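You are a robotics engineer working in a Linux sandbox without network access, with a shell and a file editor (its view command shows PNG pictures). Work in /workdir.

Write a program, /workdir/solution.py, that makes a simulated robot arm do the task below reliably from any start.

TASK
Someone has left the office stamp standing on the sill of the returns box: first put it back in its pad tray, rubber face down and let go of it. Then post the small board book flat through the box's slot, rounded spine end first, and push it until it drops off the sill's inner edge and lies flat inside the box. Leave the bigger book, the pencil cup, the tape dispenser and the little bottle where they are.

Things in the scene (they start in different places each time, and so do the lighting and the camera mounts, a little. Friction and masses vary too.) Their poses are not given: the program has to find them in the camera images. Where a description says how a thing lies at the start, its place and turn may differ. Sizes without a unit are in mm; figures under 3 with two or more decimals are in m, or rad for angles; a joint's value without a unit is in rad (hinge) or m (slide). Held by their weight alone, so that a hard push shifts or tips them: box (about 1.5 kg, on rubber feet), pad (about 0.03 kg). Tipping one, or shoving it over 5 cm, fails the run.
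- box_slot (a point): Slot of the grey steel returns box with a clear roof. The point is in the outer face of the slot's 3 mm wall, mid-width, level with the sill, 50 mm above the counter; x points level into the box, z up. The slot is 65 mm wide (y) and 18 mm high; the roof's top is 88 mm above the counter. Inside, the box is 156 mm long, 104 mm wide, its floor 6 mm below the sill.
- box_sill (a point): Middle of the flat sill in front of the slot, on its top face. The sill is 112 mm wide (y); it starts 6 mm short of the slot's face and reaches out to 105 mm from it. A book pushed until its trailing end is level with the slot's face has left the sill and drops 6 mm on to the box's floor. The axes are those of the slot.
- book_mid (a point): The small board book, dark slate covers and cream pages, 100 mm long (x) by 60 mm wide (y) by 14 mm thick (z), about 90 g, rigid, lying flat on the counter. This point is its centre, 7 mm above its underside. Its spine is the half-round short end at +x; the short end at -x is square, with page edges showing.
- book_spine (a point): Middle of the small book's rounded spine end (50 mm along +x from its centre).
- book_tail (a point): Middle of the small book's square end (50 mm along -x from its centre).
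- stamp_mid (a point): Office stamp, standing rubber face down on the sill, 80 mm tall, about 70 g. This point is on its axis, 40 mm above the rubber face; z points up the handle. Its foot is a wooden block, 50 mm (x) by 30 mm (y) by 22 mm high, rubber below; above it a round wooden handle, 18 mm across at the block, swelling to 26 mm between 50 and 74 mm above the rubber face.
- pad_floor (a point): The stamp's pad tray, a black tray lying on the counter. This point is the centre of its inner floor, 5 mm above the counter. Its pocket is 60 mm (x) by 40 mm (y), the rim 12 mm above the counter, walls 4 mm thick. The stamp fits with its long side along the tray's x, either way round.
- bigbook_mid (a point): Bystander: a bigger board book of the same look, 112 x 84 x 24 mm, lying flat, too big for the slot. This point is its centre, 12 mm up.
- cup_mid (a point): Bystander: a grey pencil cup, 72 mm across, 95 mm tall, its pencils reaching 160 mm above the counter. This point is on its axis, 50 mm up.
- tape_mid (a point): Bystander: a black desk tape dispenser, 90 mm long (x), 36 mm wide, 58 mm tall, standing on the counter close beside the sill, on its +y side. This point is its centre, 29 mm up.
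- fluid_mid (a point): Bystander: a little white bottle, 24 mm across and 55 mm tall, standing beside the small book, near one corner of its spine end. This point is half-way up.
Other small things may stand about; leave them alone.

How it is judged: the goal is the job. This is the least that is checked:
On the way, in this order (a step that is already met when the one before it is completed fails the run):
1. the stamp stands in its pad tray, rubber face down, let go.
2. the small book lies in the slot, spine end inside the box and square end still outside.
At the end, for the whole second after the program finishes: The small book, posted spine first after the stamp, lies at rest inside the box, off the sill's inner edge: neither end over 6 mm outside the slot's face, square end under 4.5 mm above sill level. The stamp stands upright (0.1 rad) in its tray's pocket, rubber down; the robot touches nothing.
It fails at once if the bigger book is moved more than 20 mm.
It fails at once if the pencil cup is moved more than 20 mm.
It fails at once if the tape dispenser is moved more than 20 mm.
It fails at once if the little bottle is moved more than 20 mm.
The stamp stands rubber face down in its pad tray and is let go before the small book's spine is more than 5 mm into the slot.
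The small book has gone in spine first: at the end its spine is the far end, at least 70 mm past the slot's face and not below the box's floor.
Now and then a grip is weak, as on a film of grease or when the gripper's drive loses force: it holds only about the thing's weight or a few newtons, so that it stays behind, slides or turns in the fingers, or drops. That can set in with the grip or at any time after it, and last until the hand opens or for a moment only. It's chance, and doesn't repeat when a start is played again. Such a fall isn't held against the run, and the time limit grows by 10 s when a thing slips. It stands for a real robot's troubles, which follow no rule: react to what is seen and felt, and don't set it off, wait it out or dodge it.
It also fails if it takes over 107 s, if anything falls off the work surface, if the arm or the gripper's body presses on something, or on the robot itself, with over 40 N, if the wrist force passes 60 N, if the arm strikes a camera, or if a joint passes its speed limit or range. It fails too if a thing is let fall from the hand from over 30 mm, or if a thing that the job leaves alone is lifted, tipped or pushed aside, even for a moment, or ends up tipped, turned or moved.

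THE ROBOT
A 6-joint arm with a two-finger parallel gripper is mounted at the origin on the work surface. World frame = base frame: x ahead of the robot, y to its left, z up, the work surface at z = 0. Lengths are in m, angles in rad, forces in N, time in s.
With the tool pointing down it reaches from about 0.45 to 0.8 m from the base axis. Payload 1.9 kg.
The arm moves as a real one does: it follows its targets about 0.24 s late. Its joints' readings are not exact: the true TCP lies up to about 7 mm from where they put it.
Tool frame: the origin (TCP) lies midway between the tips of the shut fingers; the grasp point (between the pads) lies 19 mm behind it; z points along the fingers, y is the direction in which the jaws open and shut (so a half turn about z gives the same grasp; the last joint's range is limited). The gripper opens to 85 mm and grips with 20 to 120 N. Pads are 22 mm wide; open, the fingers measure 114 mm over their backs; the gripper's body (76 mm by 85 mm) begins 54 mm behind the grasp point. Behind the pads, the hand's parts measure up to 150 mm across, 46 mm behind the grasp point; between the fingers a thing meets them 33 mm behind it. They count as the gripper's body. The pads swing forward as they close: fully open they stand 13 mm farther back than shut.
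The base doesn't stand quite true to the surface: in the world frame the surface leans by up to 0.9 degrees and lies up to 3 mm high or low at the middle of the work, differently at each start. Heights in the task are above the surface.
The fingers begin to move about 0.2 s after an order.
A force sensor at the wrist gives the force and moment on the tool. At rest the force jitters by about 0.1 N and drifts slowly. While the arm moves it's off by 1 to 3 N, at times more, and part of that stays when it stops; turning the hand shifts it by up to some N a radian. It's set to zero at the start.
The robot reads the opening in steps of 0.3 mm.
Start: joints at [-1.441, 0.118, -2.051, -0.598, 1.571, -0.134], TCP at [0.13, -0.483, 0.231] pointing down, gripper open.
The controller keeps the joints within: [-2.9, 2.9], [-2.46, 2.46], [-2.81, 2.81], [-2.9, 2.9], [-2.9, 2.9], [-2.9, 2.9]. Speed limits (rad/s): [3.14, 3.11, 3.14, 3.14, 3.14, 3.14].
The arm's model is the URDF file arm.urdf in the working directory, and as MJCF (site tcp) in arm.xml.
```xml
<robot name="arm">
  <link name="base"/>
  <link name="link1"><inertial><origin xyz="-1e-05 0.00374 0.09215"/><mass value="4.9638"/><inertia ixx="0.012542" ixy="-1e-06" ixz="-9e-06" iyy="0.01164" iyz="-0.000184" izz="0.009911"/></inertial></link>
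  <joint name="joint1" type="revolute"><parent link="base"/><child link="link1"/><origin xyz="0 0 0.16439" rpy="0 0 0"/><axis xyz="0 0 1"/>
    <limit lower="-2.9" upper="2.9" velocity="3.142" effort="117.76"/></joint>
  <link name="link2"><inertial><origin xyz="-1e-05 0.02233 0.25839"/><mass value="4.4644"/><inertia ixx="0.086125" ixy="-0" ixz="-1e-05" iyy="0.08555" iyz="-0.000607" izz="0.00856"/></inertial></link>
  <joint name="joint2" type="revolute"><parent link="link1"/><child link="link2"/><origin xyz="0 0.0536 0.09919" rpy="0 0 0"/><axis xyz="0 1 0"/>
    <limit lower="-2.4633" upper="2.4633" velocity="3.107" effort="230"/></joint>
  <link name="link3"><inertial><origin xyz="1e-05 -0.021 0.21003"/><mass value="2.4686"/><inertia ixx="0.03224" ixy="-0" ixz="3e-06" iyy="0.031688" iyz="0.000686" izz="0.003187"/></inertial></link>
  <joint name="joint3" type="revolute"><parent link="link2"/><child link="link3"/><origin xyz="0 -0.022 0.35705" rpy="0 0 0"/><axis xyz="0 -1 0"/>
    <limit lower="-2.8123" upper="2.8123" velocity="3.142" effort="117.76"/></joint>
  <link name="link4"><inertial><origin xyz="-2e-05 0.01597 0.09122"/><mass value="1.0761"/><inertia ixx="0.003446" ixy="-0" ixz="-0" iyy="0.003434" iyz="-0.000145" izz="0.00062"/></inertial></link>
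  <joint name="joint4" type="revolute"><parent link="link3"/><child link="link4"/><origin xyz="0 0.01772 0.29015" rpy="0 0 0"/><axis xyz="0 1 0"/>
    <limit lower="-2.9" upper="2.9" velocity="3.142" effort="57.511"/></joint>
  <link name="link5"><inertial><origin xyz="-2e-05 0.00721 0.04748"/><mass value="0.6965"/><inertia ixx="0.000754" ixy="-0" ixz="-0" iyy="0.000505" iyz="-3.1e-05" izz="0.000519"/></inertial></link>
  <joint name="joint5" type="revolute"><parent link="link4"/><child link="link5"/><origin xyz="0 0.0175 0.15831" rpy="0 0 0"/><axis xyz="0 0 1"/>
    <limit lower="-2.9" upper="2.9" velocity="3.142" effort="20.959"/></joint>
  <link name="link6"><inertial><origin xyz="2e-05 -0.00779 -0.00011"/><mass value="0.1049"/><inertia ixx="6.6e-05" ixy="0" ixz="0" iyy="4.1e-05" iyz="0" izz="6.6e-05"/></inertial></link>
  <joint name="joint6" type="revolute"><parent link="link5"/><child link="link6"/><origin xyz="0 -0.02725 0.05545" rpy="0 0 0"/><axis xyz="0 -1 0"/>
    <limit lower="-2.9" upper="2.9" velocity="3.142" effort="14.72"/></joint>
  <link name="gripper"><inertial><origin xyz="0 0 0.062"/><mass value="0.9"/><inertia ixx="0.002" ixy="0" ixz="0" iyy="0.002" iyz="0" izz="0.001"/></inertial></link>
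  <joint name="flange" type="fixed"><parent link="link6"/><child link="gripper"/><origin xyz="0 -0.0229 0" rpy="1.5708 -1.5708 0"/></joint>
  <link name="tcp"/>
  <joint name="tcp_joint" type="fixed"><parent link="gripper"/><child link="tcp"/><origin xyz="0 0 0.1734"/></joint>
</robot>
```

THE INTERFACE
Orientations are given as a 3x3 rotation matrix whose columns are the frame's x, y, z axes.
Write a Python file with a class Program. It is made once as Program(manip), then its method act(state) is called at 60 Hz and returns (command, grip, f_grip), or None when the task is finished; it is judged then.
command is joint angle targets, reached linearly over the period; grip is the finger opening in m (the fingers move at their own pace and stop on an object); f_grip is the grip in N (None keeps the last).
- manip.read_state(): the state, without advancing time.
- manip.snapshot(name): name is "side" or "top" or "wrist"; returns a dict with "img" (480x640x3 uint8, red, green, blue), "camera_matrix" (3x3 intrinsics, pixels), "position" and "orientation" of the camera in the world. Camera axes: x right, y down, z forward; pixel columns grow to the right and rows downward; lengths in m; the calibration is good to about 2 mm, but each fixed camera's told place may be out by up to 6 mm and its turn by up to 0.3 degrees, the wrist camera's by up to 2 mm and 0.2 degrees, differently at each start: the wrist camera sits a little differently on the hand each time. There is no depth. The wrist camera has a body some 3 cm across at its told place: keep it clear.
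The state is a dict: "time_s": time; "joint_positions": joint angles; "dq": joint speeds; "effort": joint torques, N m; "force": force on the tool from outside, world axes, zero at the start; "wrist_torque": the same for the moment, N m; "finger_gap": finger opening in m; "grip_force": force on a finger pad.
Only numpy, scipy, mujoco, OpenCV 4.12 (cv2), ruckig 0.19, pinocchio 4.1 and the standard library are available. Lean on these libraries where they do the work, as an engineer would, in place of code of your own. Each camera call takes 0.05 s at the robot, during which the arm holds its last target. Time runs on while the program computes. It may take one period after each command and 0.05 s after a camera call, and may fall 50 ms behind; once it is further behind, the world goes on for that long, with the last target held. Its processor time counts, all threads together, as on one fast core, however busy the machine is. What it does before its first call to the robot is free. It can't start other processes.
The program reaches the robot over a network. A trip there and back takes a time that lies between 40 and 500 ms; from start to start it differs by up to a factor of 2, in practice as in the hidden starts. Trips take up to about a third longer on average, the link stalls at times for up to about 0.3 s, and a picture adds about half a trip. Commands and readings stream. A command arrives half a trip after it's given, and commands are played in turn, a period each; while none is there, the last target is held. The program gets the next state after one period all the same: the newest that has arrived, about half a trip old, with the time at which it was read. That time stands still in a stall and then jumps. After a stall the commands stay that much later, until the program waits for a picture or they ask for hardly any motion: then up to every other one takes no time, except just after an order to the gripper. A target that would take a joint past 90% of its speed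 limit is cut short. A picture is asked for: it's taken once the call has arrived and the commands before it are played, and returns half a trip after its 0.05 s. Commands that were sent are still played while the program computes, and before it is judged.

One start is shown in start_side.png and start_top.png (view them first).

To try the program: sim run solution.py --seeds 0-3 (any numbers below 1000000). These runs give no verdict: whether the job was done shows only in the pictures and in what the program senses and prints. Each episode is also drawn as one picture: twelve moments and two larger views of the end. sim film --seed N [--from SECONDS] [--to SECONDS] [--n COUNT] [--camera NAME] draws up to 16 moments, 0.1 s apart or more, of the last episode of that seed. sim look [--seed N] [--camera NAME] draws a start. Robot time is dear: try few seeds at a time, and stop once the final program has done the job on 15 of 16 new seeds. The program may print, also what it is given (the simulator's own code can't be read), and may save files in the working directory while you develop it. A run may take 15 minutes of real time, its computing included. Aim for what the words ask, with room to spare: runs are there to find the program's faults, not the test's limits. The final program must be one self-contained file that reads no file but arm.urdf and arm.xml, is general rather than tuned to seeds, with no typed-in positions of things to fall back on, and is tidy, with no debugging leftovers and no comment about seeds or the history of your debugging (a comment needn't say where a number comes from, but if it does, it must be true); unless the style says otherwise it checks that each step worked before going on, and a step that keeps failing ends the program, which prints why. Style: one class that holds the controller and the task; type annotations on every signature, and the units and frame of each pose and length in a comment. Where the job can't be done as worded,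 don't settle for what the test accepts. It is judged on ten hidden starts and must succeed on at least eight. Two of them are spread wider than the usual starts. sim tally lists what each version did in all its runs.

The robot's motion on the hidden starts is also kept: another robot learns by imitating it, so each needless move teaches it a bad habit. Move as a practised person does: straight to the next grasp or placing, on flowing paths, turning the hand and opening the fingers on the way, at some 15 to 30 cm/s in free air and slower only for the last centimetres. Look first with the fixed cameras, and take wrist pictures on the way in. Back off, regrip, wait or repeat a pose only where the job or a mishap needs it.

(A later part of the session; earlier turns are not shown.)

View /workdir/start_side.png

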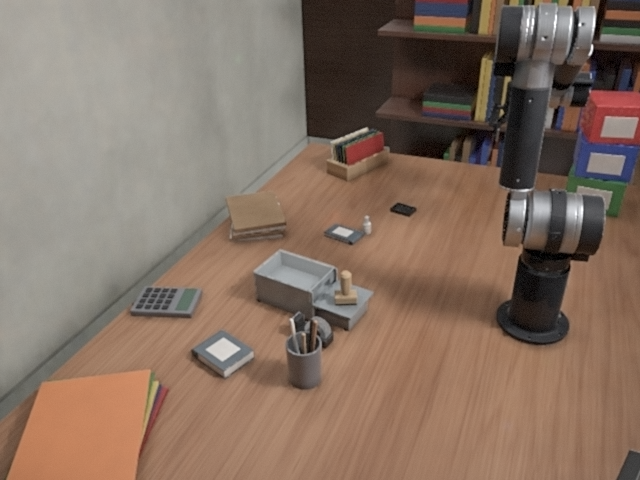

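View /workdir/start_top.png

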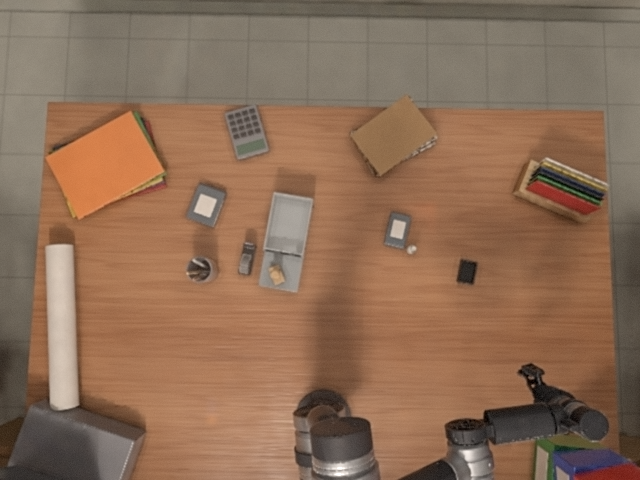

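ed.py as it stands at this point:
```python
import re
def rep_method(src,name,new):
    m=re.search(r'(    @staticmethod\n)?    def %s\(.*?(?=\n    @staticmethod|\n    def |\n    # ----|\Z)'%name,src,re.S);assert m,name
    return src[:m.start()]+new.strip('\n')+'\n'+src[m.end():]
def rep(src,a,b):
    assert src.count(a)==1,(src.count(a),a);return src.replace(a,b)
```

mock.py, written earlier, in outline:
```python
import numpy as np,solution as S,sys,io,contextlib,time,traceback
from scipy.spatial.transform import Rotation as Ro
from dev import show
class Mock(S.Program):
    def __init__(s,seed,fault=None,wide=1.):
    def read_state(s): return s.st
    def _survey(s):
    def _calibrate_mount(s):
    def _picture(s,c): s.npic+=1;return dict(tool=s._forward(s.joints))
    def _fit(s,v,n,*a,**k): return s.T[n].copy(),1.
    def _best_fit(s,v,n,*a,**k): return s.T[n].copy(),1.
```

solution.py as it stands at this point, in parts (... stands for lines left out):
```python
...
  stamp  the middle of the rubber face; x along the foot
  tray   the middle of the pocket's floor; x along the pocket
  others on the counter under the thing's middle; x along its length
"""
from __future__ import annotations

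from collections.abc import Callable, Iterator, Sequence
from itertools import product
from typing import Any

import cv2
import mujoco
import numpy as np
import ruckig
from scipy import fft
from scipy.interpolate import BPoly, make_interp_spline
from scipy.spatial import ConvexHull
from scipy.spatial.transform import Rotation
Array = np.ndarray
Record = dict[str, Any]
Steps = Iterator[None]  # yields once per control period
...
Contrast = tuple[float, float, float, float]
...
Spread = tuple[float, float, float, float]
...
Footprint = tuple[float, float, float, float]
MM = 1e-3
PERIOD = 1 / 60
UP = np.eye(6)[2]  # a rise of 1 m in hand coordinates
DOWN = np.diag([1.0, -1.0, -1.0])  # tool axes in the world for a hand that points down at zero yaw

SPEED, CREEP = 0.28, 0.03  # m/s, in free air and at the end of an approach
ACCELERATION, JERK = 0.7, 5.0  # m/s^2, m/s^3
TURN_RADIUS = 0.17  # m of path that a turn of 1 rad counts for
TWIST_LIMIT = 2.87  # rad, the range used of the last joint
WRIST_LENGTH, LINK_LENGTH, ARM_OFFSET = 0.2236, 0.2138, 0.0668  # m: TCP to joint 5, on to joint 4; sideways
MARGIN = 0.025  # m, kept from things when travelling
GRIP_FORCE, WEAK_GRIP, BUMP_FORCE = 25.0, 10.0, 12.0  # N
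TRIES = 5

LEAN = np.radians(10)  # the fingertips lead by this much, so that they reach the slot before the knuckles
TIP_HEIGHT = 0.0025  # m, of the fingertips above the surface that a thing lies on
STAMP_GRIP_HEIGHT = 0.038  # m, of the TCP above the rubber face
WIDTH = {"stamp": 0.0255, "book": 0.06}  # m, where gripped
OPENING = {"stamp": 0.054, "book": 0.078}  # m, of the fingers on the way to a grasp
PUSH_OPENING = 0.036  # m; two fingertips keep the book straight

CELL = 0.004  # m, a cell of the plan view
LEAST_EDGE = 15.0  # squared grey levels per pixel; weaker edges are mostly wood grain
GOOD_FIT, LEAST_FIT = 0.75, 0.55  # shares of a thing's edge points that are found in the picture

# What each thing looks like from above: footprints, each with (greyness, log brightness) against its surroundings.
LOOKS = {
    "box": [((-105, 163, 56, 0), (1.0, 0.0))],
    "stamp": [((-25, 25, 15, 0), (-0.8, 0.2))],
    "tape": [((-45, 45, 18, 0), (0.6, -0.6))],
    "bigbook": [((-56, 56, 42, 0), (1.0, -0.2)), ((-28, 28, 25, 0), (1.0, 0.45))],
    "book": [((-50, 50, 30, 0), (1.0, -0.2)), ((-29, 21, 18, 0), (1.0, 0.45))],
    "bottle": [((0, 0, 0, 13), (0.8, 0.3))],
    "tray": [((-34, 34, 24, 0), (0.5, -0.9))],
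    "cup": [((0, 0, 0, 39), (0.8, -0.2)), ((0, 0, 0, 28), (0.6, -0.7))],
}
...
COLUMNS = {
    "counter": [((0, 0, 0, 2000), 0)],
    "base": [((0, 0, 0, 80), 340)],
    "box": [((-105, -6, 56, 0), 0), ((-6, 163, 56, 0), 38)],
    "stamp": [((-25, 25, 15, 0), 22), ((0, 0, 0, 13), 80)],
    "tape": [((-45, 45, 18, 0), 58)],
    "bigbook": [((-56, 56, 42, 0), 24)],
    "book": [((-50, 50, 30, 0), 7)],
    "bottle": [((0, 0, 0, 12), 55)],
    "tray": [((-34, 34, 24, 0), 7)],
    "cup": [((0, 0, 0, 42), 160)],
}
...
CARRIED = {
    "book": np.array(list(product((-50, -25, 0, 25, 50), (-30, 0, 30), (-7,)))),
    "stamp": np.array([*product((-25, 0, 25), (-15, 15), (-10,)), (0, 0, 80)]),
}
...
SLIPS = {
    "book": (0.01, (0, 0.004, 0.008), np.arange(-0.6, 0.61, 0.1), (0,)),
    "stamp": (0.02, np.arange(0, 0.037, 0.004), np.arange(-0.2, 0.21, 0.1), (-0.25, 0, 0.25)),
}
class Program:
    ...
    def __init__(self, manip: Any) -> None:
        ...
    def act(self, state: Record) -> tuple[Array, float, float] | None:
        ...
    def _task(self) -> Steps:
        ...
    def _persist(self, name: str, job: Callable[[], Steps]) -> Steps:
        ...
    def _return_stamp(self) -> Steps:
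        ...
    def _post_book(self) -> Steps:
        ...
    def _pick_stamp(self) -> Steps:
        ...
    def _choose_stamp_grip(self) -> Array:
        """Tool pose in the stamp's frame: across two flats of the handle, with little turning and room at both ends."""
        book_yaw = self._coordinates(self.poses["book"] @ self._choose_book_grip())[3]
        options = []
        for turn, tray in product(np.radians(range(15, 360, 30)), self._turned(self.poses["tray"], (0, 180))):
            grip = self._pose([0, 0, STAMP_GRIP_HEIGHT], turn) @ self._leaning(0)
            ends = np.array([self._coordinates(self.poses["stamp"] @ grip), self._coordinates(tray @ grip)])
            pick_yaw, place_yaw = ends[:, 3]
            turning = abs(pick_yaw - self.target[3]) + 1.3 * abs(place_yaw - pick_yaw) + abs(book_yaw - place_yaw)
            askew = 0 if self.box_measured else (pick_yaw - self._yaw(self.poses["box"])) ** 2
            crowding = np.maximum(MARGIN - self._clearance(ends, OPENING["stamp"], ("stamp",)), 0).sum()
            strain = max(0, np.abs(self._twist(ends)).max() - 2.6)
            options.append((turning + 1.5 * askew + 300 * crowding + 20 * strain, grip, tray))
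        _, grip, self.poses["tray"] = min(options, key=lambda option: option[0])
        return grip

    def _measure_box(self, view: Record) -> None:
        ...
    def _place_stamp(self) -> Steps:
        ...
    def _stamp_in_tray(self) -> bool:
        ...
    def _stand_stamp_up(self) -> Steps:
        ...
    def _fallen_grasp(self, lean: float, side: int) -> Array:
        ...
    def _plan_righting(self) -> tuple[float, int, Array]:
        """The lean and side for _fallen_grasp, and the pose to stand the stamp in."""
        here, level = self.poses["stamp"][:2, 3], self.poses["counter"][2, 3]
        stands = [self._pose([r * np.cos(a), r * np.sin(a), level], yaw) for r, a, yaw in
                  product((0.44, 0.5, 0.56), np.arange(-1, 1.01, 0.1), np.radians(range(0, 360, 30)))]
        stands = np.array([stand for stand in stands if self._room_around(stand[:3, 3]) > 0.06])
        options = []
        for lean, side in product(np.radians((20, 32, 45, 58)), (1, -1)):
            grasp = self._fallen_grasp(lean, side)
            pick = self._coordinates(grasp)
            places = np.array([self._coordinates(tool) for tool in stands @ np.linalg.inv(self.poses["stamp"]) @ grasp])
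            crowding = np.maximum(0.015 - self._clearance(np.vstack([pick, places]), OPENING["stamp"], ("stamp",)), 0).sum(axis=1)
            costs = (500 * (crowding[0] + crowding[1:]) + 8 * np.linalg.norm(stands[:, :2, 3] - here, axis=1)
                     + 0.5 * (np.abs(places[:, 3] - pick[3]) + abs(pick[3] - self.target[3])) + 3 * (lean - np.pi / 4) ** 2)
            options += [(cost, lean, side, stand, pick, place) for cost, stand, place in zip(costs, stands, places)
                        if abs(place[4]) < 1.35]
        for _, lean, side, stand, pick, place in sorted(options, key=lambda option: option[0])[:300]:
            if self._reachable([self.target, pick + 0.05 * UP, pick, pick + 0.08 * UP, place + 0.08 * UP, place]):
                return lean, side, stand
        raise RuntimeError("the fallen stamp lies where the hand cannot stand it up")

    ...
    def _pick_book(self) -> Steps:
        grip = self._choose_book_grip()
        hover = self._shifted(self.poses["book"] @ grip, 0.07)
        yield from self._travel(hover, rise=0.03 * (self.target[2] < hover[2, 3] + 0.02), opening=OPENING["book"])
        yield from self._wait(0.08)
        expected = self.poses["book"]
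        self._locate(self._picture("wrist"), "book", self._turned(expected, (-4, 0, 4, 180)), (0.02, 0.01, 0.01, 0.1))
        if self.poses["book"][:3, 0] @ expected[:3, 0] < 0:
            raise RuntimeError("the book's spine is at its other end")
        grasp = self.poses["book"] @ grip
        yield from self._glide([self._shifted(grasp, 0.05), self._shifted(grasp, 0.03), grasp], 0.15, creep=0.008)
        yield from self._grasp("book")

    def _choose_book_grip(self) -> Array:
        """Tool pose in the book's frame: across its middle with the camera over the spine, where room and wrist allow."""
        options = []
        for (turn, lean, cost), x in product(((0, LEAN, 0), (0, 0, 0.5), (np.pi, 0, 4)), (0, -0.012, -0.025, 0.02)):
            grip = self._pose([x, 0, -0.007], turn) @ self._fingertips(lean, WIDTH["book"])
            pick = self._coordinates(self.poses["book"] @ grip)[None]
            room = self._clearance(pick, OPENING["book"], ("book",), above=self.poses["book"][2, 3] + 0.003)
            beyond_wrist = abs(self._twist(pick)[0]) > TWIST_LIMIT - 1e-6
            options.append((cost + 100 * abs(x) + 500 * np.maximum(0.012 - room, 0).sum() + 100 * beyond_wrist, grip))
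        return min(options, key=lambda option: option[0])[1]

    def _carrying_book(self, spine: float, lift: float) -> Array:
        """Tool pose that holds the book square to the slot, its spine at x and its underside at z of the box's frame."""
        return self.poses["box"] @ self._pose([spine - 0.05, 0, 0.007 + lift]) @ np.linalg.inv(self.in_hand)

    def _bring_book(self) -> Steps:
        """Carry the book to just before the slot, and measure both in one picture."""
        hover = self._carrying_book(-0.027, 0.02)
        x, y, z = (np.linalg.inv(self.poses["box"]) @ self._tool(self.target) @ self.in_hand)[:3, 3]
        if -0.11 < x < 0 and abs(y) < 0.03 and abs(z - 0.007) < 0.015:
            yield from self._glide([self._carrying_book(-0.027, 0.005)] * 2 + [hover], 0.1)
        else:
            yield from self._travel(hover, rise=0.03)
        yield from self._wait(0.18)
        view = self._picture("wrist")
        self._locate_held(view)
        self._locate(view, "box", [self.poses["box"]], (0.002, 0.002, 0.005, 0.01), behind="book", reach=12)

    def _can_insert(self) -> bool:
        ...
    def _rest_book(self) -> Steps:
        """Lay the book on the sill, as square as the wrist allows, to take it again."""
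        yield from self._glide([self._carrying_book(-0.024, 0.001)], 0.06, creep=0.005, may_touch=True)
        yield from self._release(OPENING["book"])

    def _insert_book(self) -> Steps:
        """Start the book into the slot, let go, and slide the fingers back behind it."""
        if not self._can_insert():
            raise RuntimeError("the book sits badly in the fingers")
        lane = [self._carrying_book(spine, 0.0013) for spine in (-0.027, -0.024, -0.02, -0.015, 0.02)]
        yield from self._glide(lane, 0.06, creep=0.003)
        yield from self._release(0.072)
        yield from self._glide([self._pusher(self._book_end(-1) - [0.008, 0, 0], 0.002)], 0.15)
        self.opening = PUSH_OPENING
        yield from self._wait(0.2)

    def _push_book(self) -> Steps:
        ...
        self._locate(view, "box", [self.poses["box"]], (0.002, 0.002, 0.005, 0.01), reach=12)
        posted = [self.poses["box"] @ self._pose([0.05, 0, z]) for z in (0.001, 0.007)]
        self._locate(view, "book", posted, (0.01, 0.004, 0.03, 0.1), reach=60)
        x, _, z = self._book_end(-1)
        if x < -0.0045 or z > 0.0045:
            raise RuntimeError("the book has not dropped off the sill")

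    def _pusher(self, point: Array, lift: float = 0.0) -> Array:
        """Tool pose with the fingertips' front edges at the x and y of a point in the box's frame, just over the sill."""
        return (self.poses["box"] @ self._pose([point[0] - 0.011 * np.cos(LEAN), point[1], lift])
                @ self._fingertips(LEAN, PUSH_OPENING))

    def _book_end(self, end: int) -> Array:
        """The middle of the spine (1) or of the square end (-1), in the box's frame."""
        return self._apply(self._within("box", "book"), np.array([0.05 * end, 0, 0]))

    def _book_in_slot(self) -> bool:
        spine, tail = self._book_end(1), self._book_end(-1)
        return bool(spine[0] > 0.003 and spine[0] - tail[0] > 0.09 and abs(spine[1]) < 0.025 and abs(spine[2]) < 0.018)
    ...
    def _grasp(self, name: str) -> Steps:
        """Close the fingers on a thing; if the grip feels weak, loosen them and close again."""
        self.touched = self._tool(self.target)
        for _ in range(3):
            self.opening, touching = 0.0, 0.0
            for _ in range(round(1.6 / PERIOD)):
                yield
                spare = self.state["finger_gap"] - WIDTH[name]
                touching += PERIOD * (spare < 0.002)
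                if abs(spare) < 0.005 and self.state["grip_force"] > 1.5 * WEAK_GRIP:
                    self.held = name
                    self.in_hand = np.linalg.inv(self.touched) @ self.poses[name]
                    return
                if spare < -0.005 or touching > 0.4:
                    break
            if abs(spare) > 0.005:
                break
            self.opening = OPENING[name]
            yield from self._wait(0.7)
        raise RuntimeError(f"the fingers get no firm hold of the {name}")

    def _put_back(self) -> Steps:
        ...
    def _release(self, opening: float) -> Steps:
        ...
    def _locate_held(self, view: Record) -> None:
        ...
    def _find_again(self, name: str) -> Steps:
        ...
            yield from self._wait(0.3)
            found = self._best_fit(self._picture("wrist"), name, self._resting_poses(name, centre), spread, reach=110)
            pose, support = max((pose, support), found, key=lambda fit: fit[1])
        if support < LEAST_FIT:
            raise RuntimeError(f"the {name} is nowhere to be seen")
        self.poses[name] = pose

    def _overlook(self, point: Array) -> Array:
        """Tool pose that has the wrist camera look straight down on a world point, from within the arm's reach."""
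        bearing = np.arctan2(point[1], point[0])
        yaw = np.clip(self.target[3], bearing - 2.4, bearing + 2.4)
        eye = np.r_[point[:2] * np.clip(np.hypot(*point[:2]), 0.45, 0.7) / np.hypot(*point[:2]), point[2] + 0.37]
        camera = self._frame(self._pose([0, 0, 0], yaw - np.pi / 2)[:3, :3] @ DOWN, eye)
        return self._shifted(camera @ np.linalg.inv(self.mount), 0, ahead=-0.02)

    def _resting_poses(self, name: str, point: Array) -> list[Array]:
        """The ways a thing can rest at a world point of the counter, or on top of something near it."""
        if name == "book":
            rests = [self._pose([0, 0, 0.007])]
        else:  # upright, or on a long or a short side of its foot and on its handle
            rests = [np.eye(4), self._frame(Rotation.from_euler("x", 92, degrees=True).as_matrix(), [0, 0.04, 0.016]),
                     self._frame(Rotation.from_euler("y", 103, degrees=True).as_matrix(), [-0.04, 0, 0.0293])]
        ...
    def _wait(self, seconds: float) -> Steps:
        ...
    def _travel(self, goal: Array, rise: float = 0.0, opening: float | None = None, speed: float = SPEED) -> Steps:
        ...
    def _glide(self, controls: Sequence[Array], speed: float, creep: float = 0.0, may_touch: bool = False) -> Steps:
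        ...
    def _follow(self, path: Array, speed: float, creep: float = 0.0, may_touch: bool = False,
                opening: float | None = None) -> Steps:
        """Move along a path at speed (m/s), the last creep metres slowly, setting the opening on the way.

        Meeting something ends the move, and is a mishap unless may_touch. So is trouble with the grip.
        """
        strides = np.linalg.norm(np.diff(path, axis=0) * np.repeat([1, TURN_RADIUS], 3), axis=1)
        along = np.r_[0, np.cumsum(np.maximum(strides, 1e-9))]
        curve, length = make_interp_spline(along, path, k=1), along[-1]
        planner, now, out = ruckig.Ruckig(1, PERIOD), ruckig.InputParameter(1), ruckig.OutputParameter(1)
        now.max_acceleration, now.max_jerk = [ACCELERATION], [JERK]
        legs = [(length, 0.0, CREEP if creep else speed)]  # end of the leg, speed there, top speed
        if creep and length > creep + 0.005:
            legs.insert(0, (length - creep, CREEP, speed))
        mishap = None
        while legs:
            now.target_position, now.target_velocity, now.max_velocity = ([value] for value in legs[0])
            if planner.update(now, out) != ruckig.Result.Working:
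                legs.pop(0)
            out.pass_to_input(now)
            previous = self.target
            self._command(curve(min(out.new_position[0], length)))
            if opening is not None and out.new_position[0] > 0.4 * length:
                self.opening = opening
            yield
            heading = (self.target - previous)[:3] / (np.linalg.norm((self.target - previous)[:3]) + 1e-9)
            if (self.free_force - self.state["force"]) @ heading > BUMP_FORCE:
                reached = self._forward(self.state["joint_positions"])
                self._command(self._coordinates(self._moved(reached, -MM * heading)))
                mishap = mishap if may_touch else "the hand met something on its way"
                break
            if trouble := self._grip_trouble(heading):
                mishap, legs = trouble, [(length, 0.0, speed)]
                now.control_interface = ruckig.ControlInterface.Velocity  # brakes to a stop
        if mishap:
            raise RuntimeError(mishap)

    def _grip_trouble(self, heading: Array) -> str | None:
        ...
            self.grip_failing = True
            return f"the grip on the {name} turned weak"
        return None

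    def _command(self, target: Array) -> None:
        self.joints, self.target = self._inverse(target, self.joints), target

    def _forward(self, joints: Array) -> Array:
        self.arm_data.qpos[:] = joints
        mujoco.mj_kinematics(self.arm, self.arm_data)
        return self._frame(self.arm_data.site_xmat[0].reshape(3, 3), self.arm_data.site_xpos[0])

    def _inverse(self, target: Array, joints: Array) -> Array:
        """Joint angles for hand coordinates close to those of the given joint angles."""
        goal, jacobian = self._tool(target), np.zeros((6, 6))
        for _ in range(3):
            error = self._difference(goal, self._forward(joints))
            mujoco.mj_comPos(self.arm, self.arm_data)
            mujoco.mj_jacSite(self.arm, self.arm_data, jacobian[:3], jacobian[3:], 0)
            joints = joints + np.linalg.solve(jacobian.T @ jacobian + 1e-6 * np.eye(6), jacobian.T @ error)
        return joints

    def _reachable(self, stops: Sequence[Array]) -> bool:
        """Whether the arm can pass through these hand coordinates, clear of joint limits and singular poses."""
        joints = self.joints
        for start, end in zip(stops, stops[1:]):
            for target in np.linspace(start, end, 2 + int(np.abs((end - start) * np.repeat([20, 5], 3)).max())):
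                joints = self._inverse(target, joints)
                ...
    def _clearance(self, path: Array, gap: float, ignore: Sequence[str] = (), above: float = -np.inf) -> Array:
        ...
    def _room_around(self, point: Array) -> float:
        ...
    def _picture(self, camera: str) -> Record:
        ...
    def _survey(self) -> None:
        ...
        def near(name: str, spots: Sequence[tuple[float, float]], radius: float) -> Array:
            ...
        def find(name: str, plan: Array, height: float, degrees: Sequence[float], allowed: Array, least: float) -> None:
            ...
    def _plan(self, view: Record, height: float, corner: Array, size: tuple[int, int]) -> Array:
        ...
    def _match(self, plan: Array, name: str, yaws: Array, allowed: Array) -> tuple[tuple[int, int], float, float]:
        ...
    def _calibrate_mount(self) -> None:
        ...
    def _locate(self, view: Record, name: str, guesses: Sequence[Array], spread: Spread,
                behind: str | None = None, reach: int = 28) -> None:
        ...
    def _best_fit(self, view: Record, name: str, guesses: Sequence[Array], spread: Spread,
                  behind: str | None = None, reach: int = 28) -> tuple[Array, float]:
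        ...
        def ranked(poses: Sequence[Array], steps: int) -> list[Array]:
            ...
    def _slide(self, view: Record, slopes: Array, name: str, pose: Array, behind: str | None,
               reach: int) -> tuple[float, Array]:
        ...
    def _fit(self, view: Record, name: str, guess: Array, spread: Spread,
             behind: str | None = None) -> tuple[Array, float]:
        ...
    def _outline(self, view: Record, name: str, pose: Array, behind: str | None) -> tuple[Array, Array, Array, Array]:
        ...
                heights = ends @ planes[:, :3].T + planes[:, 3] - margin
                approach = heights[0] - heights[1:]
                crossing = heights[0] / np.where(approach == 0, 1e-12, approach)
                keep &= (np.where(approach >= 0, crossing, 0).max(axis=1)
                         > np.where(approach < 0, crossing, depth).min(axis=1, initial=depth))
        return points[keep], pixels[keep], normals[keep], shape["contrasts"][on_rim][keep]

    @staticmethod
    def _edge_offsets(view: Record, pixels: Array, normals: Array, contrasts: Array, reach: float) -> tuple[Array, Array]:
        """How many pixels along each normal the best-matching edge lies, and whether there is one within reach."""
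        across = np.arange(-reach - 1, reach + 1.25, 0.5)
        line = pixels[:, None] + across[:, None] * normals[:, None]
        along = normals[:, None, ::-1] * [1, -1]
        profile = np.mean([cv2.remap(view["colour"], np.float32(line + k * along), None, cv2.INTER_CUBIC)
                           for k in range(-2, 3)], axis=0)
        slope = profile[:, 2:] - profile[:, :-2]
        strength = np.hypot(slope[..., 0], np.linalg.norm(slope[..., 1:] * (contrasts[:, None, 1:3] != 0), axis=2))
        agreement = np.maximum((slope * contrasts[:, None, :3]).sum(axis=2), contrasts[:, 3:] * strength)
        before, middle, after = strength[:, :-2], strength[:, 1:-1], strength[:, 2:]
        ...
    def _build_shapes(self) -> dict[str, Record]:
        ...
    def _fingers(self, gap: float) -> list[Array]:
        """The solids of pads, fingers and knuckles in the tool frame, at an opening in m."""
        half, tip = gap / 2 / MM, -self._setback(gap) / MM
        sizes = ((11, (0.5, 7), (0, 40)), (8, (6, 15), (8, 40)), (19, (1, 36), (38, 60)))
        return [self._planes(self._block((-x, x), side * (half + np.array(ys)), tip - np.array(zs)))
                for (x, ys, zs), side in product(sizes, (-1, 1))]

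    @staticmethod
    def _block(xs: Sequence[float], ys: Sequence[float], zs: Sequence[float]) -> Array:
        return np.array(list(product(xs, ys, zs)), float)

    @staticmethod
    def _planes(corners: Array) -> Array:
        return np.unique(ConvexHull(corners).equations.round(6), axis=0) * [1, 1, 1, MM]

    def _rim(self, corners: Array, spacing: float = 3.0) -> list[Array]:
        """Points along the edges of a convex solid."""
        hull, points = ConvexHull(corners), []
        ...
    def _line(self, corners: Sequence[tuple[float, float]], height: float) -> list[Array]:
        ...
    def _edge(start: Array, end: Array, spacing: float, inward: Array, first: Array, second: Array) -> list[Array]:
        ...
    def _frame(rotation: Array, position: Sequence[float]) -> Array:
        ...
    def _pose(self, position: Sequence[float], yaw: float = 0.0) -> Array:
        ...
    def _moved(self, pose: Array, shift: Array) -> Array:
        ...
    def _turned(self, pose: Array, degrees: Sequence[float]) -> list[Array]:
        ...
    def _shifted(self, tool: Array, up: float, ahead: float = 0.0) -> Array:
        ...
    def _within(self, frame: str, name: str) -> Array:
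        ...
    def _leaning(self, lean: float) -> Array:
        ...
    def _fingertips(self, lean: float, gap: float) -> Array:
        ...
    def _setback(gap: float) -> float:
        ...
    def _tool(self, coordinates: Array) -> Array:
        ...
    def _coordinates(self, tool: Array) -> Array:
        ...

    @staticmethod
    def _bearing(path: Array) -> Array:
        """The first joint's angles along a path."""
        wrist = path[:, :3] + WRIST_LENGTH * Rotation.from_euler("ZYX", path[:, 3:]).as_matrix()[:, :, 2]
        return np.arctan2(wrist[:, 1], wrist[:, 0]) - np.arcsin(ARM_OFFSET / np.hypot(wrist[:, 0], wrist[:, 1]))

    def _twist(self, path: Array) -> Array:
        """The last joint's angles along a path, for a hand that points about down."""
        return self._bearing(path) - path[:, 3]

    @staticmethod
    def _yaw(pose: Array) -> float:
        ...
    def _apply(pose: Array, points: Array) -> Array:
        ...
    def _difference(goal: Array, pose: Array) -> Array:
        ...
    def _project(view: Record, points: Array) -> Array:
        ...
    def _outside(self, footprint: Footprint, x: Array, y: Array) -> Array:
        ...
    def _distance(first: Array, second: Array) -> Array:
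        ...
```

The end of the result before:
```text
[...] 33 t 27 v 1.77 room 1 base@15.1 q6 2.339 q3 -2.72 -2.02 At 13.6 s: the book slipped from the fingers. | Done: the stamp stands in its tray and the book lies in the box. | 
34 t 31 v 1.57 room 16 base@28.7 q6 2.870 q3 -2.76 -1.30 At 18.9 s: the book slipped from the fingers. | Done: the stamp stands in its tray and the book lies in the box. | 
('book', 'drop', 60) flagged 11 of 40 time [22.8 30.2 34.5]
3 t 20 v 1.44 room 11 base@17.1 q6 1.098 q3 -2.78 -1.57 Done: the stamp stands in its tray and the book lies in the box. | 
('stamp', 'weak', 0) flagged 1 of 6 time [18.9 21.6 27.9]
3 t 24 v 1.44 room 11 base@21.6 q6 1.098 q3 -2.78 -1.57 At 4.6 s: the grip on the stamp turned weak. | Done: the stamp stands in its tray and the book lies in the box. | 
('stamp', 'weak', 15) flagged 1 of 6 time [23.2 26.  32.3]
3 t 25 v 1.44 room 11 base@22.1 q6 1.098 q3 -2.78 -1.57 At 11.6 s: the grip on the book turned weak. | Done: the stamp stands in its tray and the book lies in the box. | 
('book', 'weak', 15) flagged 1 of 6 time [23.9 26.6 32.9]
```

```bash
cd /workdir; python - <<'E'
from ed import *
s=open('solution.py').read()
s=rep(s,"TURN_RADIUS = 0.17  # m of path that a turn of 1 rad counts for\n","TURN_RADIUS = 0.17  # m of path that a turn of 1 rad, of the hand or of any joint, counts for\n")
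s=rep(s,"MARGIN = 0.025","NEAREST = 0.39  # m from the base axis; with the wrist any nearer, the elbow folds close to its limit\nMARGIN = 0.025")
s=rep(s,'''        along = np.r_[0, np.cumsum(np.maximum(strides, 1e-9))]
''','''        turns = np.abs(np.diff(self._joint_path(path), axis=0)).max(axis=1)
        along = np.r_[0, np.cumsum(np.maximum(strides, TURN_RADIUS * turns) + 1e-9)]
''')
s=rep(s,"self._inverse(target, self.joints), target","self._inverse(target, self.joints, 2), target")
s=rep(s,"joints: Array) -> Array:\n        \"\"\"Joint angles for","joints: Array, iterations: int) -> Array:\n        \"\"\"Joint angles for")
s=rep(s,"for _ in range(3):\n            error","for _ in range(iterations):\n            error")
s=rep_method(s,'_reachable','''
    def _joint_path(self, path: Array) -> Array:
        """Rough joint angles along a path that starts here."""
        return np.array(list(accumulate(path[1:], lambda joints, target: self._inverse(target, joints, 1), initial=self.joints)))

    def _reachable(self, stops: Sequence[Array]) -> bool:
        """Whether the arm can go from here through these hand coordinates, clear of joint limits and singular poses."""
        path = np.vstack([np.linspace(start, end, 16) for start, end in zip([self.target, *stops], stops)])
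        joints = self._joint_path(path)
        return bool((np.abs(joints[:, 2:] - [-1.58, 0, np.pi / 2, 0]) < [1.1, 2.0, 1.1, TWIST_LIMIT + 0.01]).all())
''')
s=rep(s,"from itertools import product","from itertools import accumulate, product")
s=rep(s,'''            pick = self._coordinates(grasp)
''','''            pick = self._coordinates(grasp)
            if abs(self._twist(pick[None])[0]) > 2.8 or not self._reachable([pick + 0.05 * UP, pick]):
                continue
''')
s=rep(s,'''if abs(place[4]) < 1.35]''','''if abs(place[4]) < 1.35 and abs(self._twist(place[None])[0]) < 2.8 and self._wrist_radius(self._tool(place)) > 0.5]''')
s=rep(s,"[:300]:","[:60]:")
s=rep(s,"[self.target, pick + 0.05 * UP, pick, pick + 0.08 * UP, place + 0.08 * UP, place]","[pick + 0.06 * UP, place + 0.06 * UP, place]")
s=rep_method(s,'_overlook','''
    def _overlook(self, point: Array) -> Array:
        """Tool pose that has the wrist camera look straight down on a world point, as far as the arm's reach allows."""
        bearing = np.arctan2(point[1], point[0])
        yaw = np.clip(self.target[3], bearing - 2.3, bearing + 2.3)
        camera = self._frame(self._pose([0, 0, 0], yaw - np.pi / 2)[:3, :3] @ DOWN, point + [0, 0, 0.37])
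        tool = self._shifted(camera @ np.linalg.inv(self.mount), 0, ahead=-0.02)
        radius = self._wrist_radius(tool)
        return self._moved(tool, (np.clip(radius, NEAREST, 0.75) - radius) * np.array([np.cos(bearing), np.sin(bearing), 0]))
''')
s=rep(s,'''    def _twist(self''','''    @staticmethod
    def _wrist_radius(tool: Array) -> float:
        """The wrist's distance from the base axis at a tool pose."""
        return np.linalg.norm(tool[:2, 3] - WRIST_LENGTH * tool[:2, 2])

    def _twist(self''')
s=rep_method(s,'_pusher','''
    def _pusher(self, point: Array, lift: float = 0.0) -> Array:
        """Tool pose with the fingertips' front edges at the x and y of a point in the box's frame, just over the sill."""
        spot = self.poses["box"] @ self._pose([point[0] - 0.011, point[1], lift])
        lean = np.clip((np.linalg.norm(spot[:2, 3]) - NEAREST) / WRIST_LENGTH, -LEAN, LEAN)
        return spot @ self._fingertips(lean, PUSH_OPENING)
''')
s=rep_method(s,'_choose_book_grip','''
    def _choose_book_grip(self) -> Array:
        """Tool pose in the book's frame: across its middle with the camera over the spine, where room and wrist allow."""
        on_sill = self.poses["box"] @ self._pose([BOOK_WAIT - 0.05, 0, 0])
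        options = []
        for (turn, lean, cost), x in product(((0, LEAN, 0), (0, 0, 0.5), (np.pi, 0, 4)), (0, -0.012, -0.025, 0.02)):
            grip = self._pose([x, 0, -0.007], turn) @ self._fingertips(lean, WIDTH["book"])
            pick = self._coordinates(self.poses["book"] @ grip)[None]
            room = self._clearance(pick, OPENING["book"], ("book",), above=self.poses["book"][2, 3] + 0.003)
            cramped = NEAREST - min(self._wrist_radius(book @ grip) for book in (self.poses["book"], on_sill))
            beyond_wrist = abs(self._twist(pick)[0]) > TWIST_LIMIT - 1e-6
            options.append((cost + 100 * abs(x) + 500 * np.maximum(0.012 - room, 0).sum() + 50 * max(cramped, 0)
                            + 100 * beyond_wrist, grip))
        return min(options, key=lambda option: option[0])[1]
''')
s=rep(s,"PUSH_OPENING = ","BOOK_WAIT = -0.027  # m, x of the spine in the box's frame while the book is measured before the slot\nPUSH_OPENING = ")
s=s.replace("_carrying_book(-0.027","_carrying_book(BOOK_WAIT").replace("(-0.027, -0.024, -0.02","(BOOK_WAIT, -0.024, -0.02").replace("_carrying_book(-0.024, 0.001)","_carrying_book(BOOK_WAIT, 0.001)")
open('solution.py','w').write(s)
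E
export OMP_NUM_THREADS=1; (python mock.py 0-80 None > out/a.txt & python mock.py 0-30 "('stamp','drop',60)" > out/b.txt & python mock.py 30-60 "('stamp','drop',60)" > out/c.txt &  python mock.py 0-40 "('book','drop',60)" > out/d.txt & wait); cat out/[abcd].txt | sed 's/: the stamp stands.*//' | cut -c1-170; python - <<'E'
from mock import *
m=Mock(10);m.run();print(show(m._within('tray','cup')));p=m.xs[int(8*60):int(10.5*60):10];print(np.c_[p[:,:4],m._clearance(p,.054,[k for k in m.poses if k!='cup'])].round(3),show(m.poses['cup']))
E
```

```text
10 t 27 v 0.93 room -11 cup@9.2 q6 1.701 q3 -2.18 -1.40 Done
29 t 27 v 1.58 room 2 cup@17.3 q6 2.174 q3 -2.69 -1.16 Done
49 t 32 v 1.65 room 8 cup@10.9 q6 2.870 q3 -2.60 -1.50 Done
None flagged 3 of 80 time [17.6 21.8 32.2]
3 t 33 v 1.70 room 2 tape@10.9 q6 2.592 q3 -2.65 -1.54 At 5.4 s: the stamp slipped from the fingers. | Done
9 t 35 v 1.67 room 1 tape@11.5 q6 2.533 q3 -2.61 -1.36 At 6.1 s: the stamp slipped from the fingers. | Done
10 t 32 v 1.01 room -11 cup@13.5 q6 2.225 q3 -2.18 -1.40 At 6.0 s: the stamp slipped from the fingers. | Done
16 t 42 v 1.67 room -6 tape@10.7 q6 1.712 q3 -2.42 -0.84 At 6.0 s: the stamp slipped from the fingers. | Done
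20 t 41 v 1.81 room 1 tape@10.9 q6 2.780 q3 -2.62 -1.20 At 5.9 s: the stamp slipped from the fingers. | Done
23 t 11 v 0.86 room 26 tape@5.4 q6 1.516 q3 -2.18 -1.85  s: the fallen stamp lies where the hand cannot stand it up. | At 9.9 s: the fallen stamp lies where the hand cann
29 t 35 v 1.66 room 2 cup@25.1 q6 2.849 q3 -2.69 -1.20 At 5.7 s: the stamp slipped from the fingers. | Done
('stamp', 'drop', 60) flagged 7 of 30 time [10.6 34.1 43. ]
30 t 10 v 0.99 room 33 tape@5.1 q6 1.093 q3 -2.43 -2.02 7 s: the fallen stamp lies where the hand cannot stand it up. | At 9.3 s: the fallen stamp lies where the hand can
35 t 43 v 1.68 room 7 tape@11.8 q6 2.870 q3 -2.58 -1.38 At 5.9 s: the stamp slipped from the fingers. | Done
38 t 10 v 1.00 room 46 tape@5.2 q6 0.171 q3 -2.52 -2.03  s: the fallen stamp lies where the hand cannot stand it up. | At 9.6 s: the fallen stamp lies where the hand cann
42 t 10 v 1.08 room 79 tape@4.1 q6 0.670 q3 -2.19 -1.71  s: the fallen stamp lies where the hand cannot stand it up. | At 9.4 s: the fallen stamp lies where the hand cann
45 t 11 v 0.94 room 55 tape@5.5 q6 0.948 q3 -2.20 -1.72  s: the fallen stamp lies where the hand cannot stand it up. | At 9.9 s: the fallen stamp lies where the hand cann
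48 t 10 v 0.87 room 52 tape@4.4 q6 0.613 q3 -2.51 -2.02  s: the fallen stamp lies where the hand cannot stand it up. | At 9.4 s: the fallen stamp lies where the hand cann
49 t 49 v 1.72 room 6 cup@26.9 q6 2.870 q3 -2.60 -0.99 At 6.0 s: the stamp slipped from the fingers. | Done
50 t 10 v 1.43 room 69 tape@4.8 q6 0.342 q3 -2.46 -1.88  s: the fallen stamp lies where the hand cannot stand it up. | At 9.8 s: the fallen stamp lies where the hand cann
53 t 10 v 1.33 room 30 tape@5.3 q6 0.448 q3 -2.61 -2.03  s: the fallen stamp lies where the hand cannot stand it up. | At 9.6 s: the fallen stamp lies where the hand cann
('stamp', 'drop', 60) flagged 9 of 30 time [10.  31.8 48.8]
10 t 33 v 1.65 room -11 cup@9.2 q6 1.701 q3 -2.18 -1.40 At 20.2 s: the book slipped from the fingers. | Done
13 t 28 v 1.65 room 3 tape@20.7 q6 2.284 q3 -2.23 -1.61 At 15.2 s: the book slipped from the fingers. | Done
29 t 34 v 1.58 room -4 cup@20.1 q6 2.174 q3 -2.69 -1.16 At 20.5 s: the book slipped from the fingers. | Done
('book', 'drop', 60) flagged 3 of 40 time [22.8 30.2 34.8]
Done: the stamp stands in its tray and the book lies in the box.
-69.8 87.1 -5.0 0.0 0.0 141.1
[[ 5.620e-01 -3.410e-01  8.800e-02 -1.450e-01  8.000e-03]
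 [ 5.620e-01 -3.410e-01  8.800e-02 -2.430e-01  4.000e-03]
 [ 5.620e-01 -3.410e-01  8.700e-02 -3.400e-01 -0.000e+00]
 [ 5.630e-01 -3.400e-01  8.700e-02 -4.380e-01 -3.000e-03]
 [ 5.630e-01 -3.400e-01  8.600e-02 -5.350e-01 -6.000e-03]
 [ 5.630e-01 -3.400e-01  8.500e-02 -6.330e-01 -9.000e-03]
 [ 5.630e-01 -3.400e-01  8.500e-02 -7.300e-01 -1.000e-02]
 [ 5.640e-01 -3.390e-01  8.400e-02 -8.270e-01 -1.100e-02]
 [ 5.640e-01 -3.390e-01  8.300e-02 -9.250e-01 -1.100e-02]
 [ 5.640e-01 -3.390e-01  8.300e-02 -1.022e+00 -9.000e-03]
 [ 5.640e-01 -3.390e-01  8.200e-02 -1.120e+00 -7.000e-03]
 [ 5.650e-01 -3.380e-01  8.100e-02 -1.217e+00 -5.000e-03]
 [ 5.650e-01 -3.380e-01  8.000e-02 -1.315e+00 -1.000e-03]
 [ 5.650e-01 -3.380e-01  7.900e-02 -1.412e+00  3.000e-03]
 [ 5.650e-01 -3.370e-01  7.800e-02 -1.510e+00  7.000e-03]] 482.0 -406.7 0.0 0.0 0.0 -127.7
```

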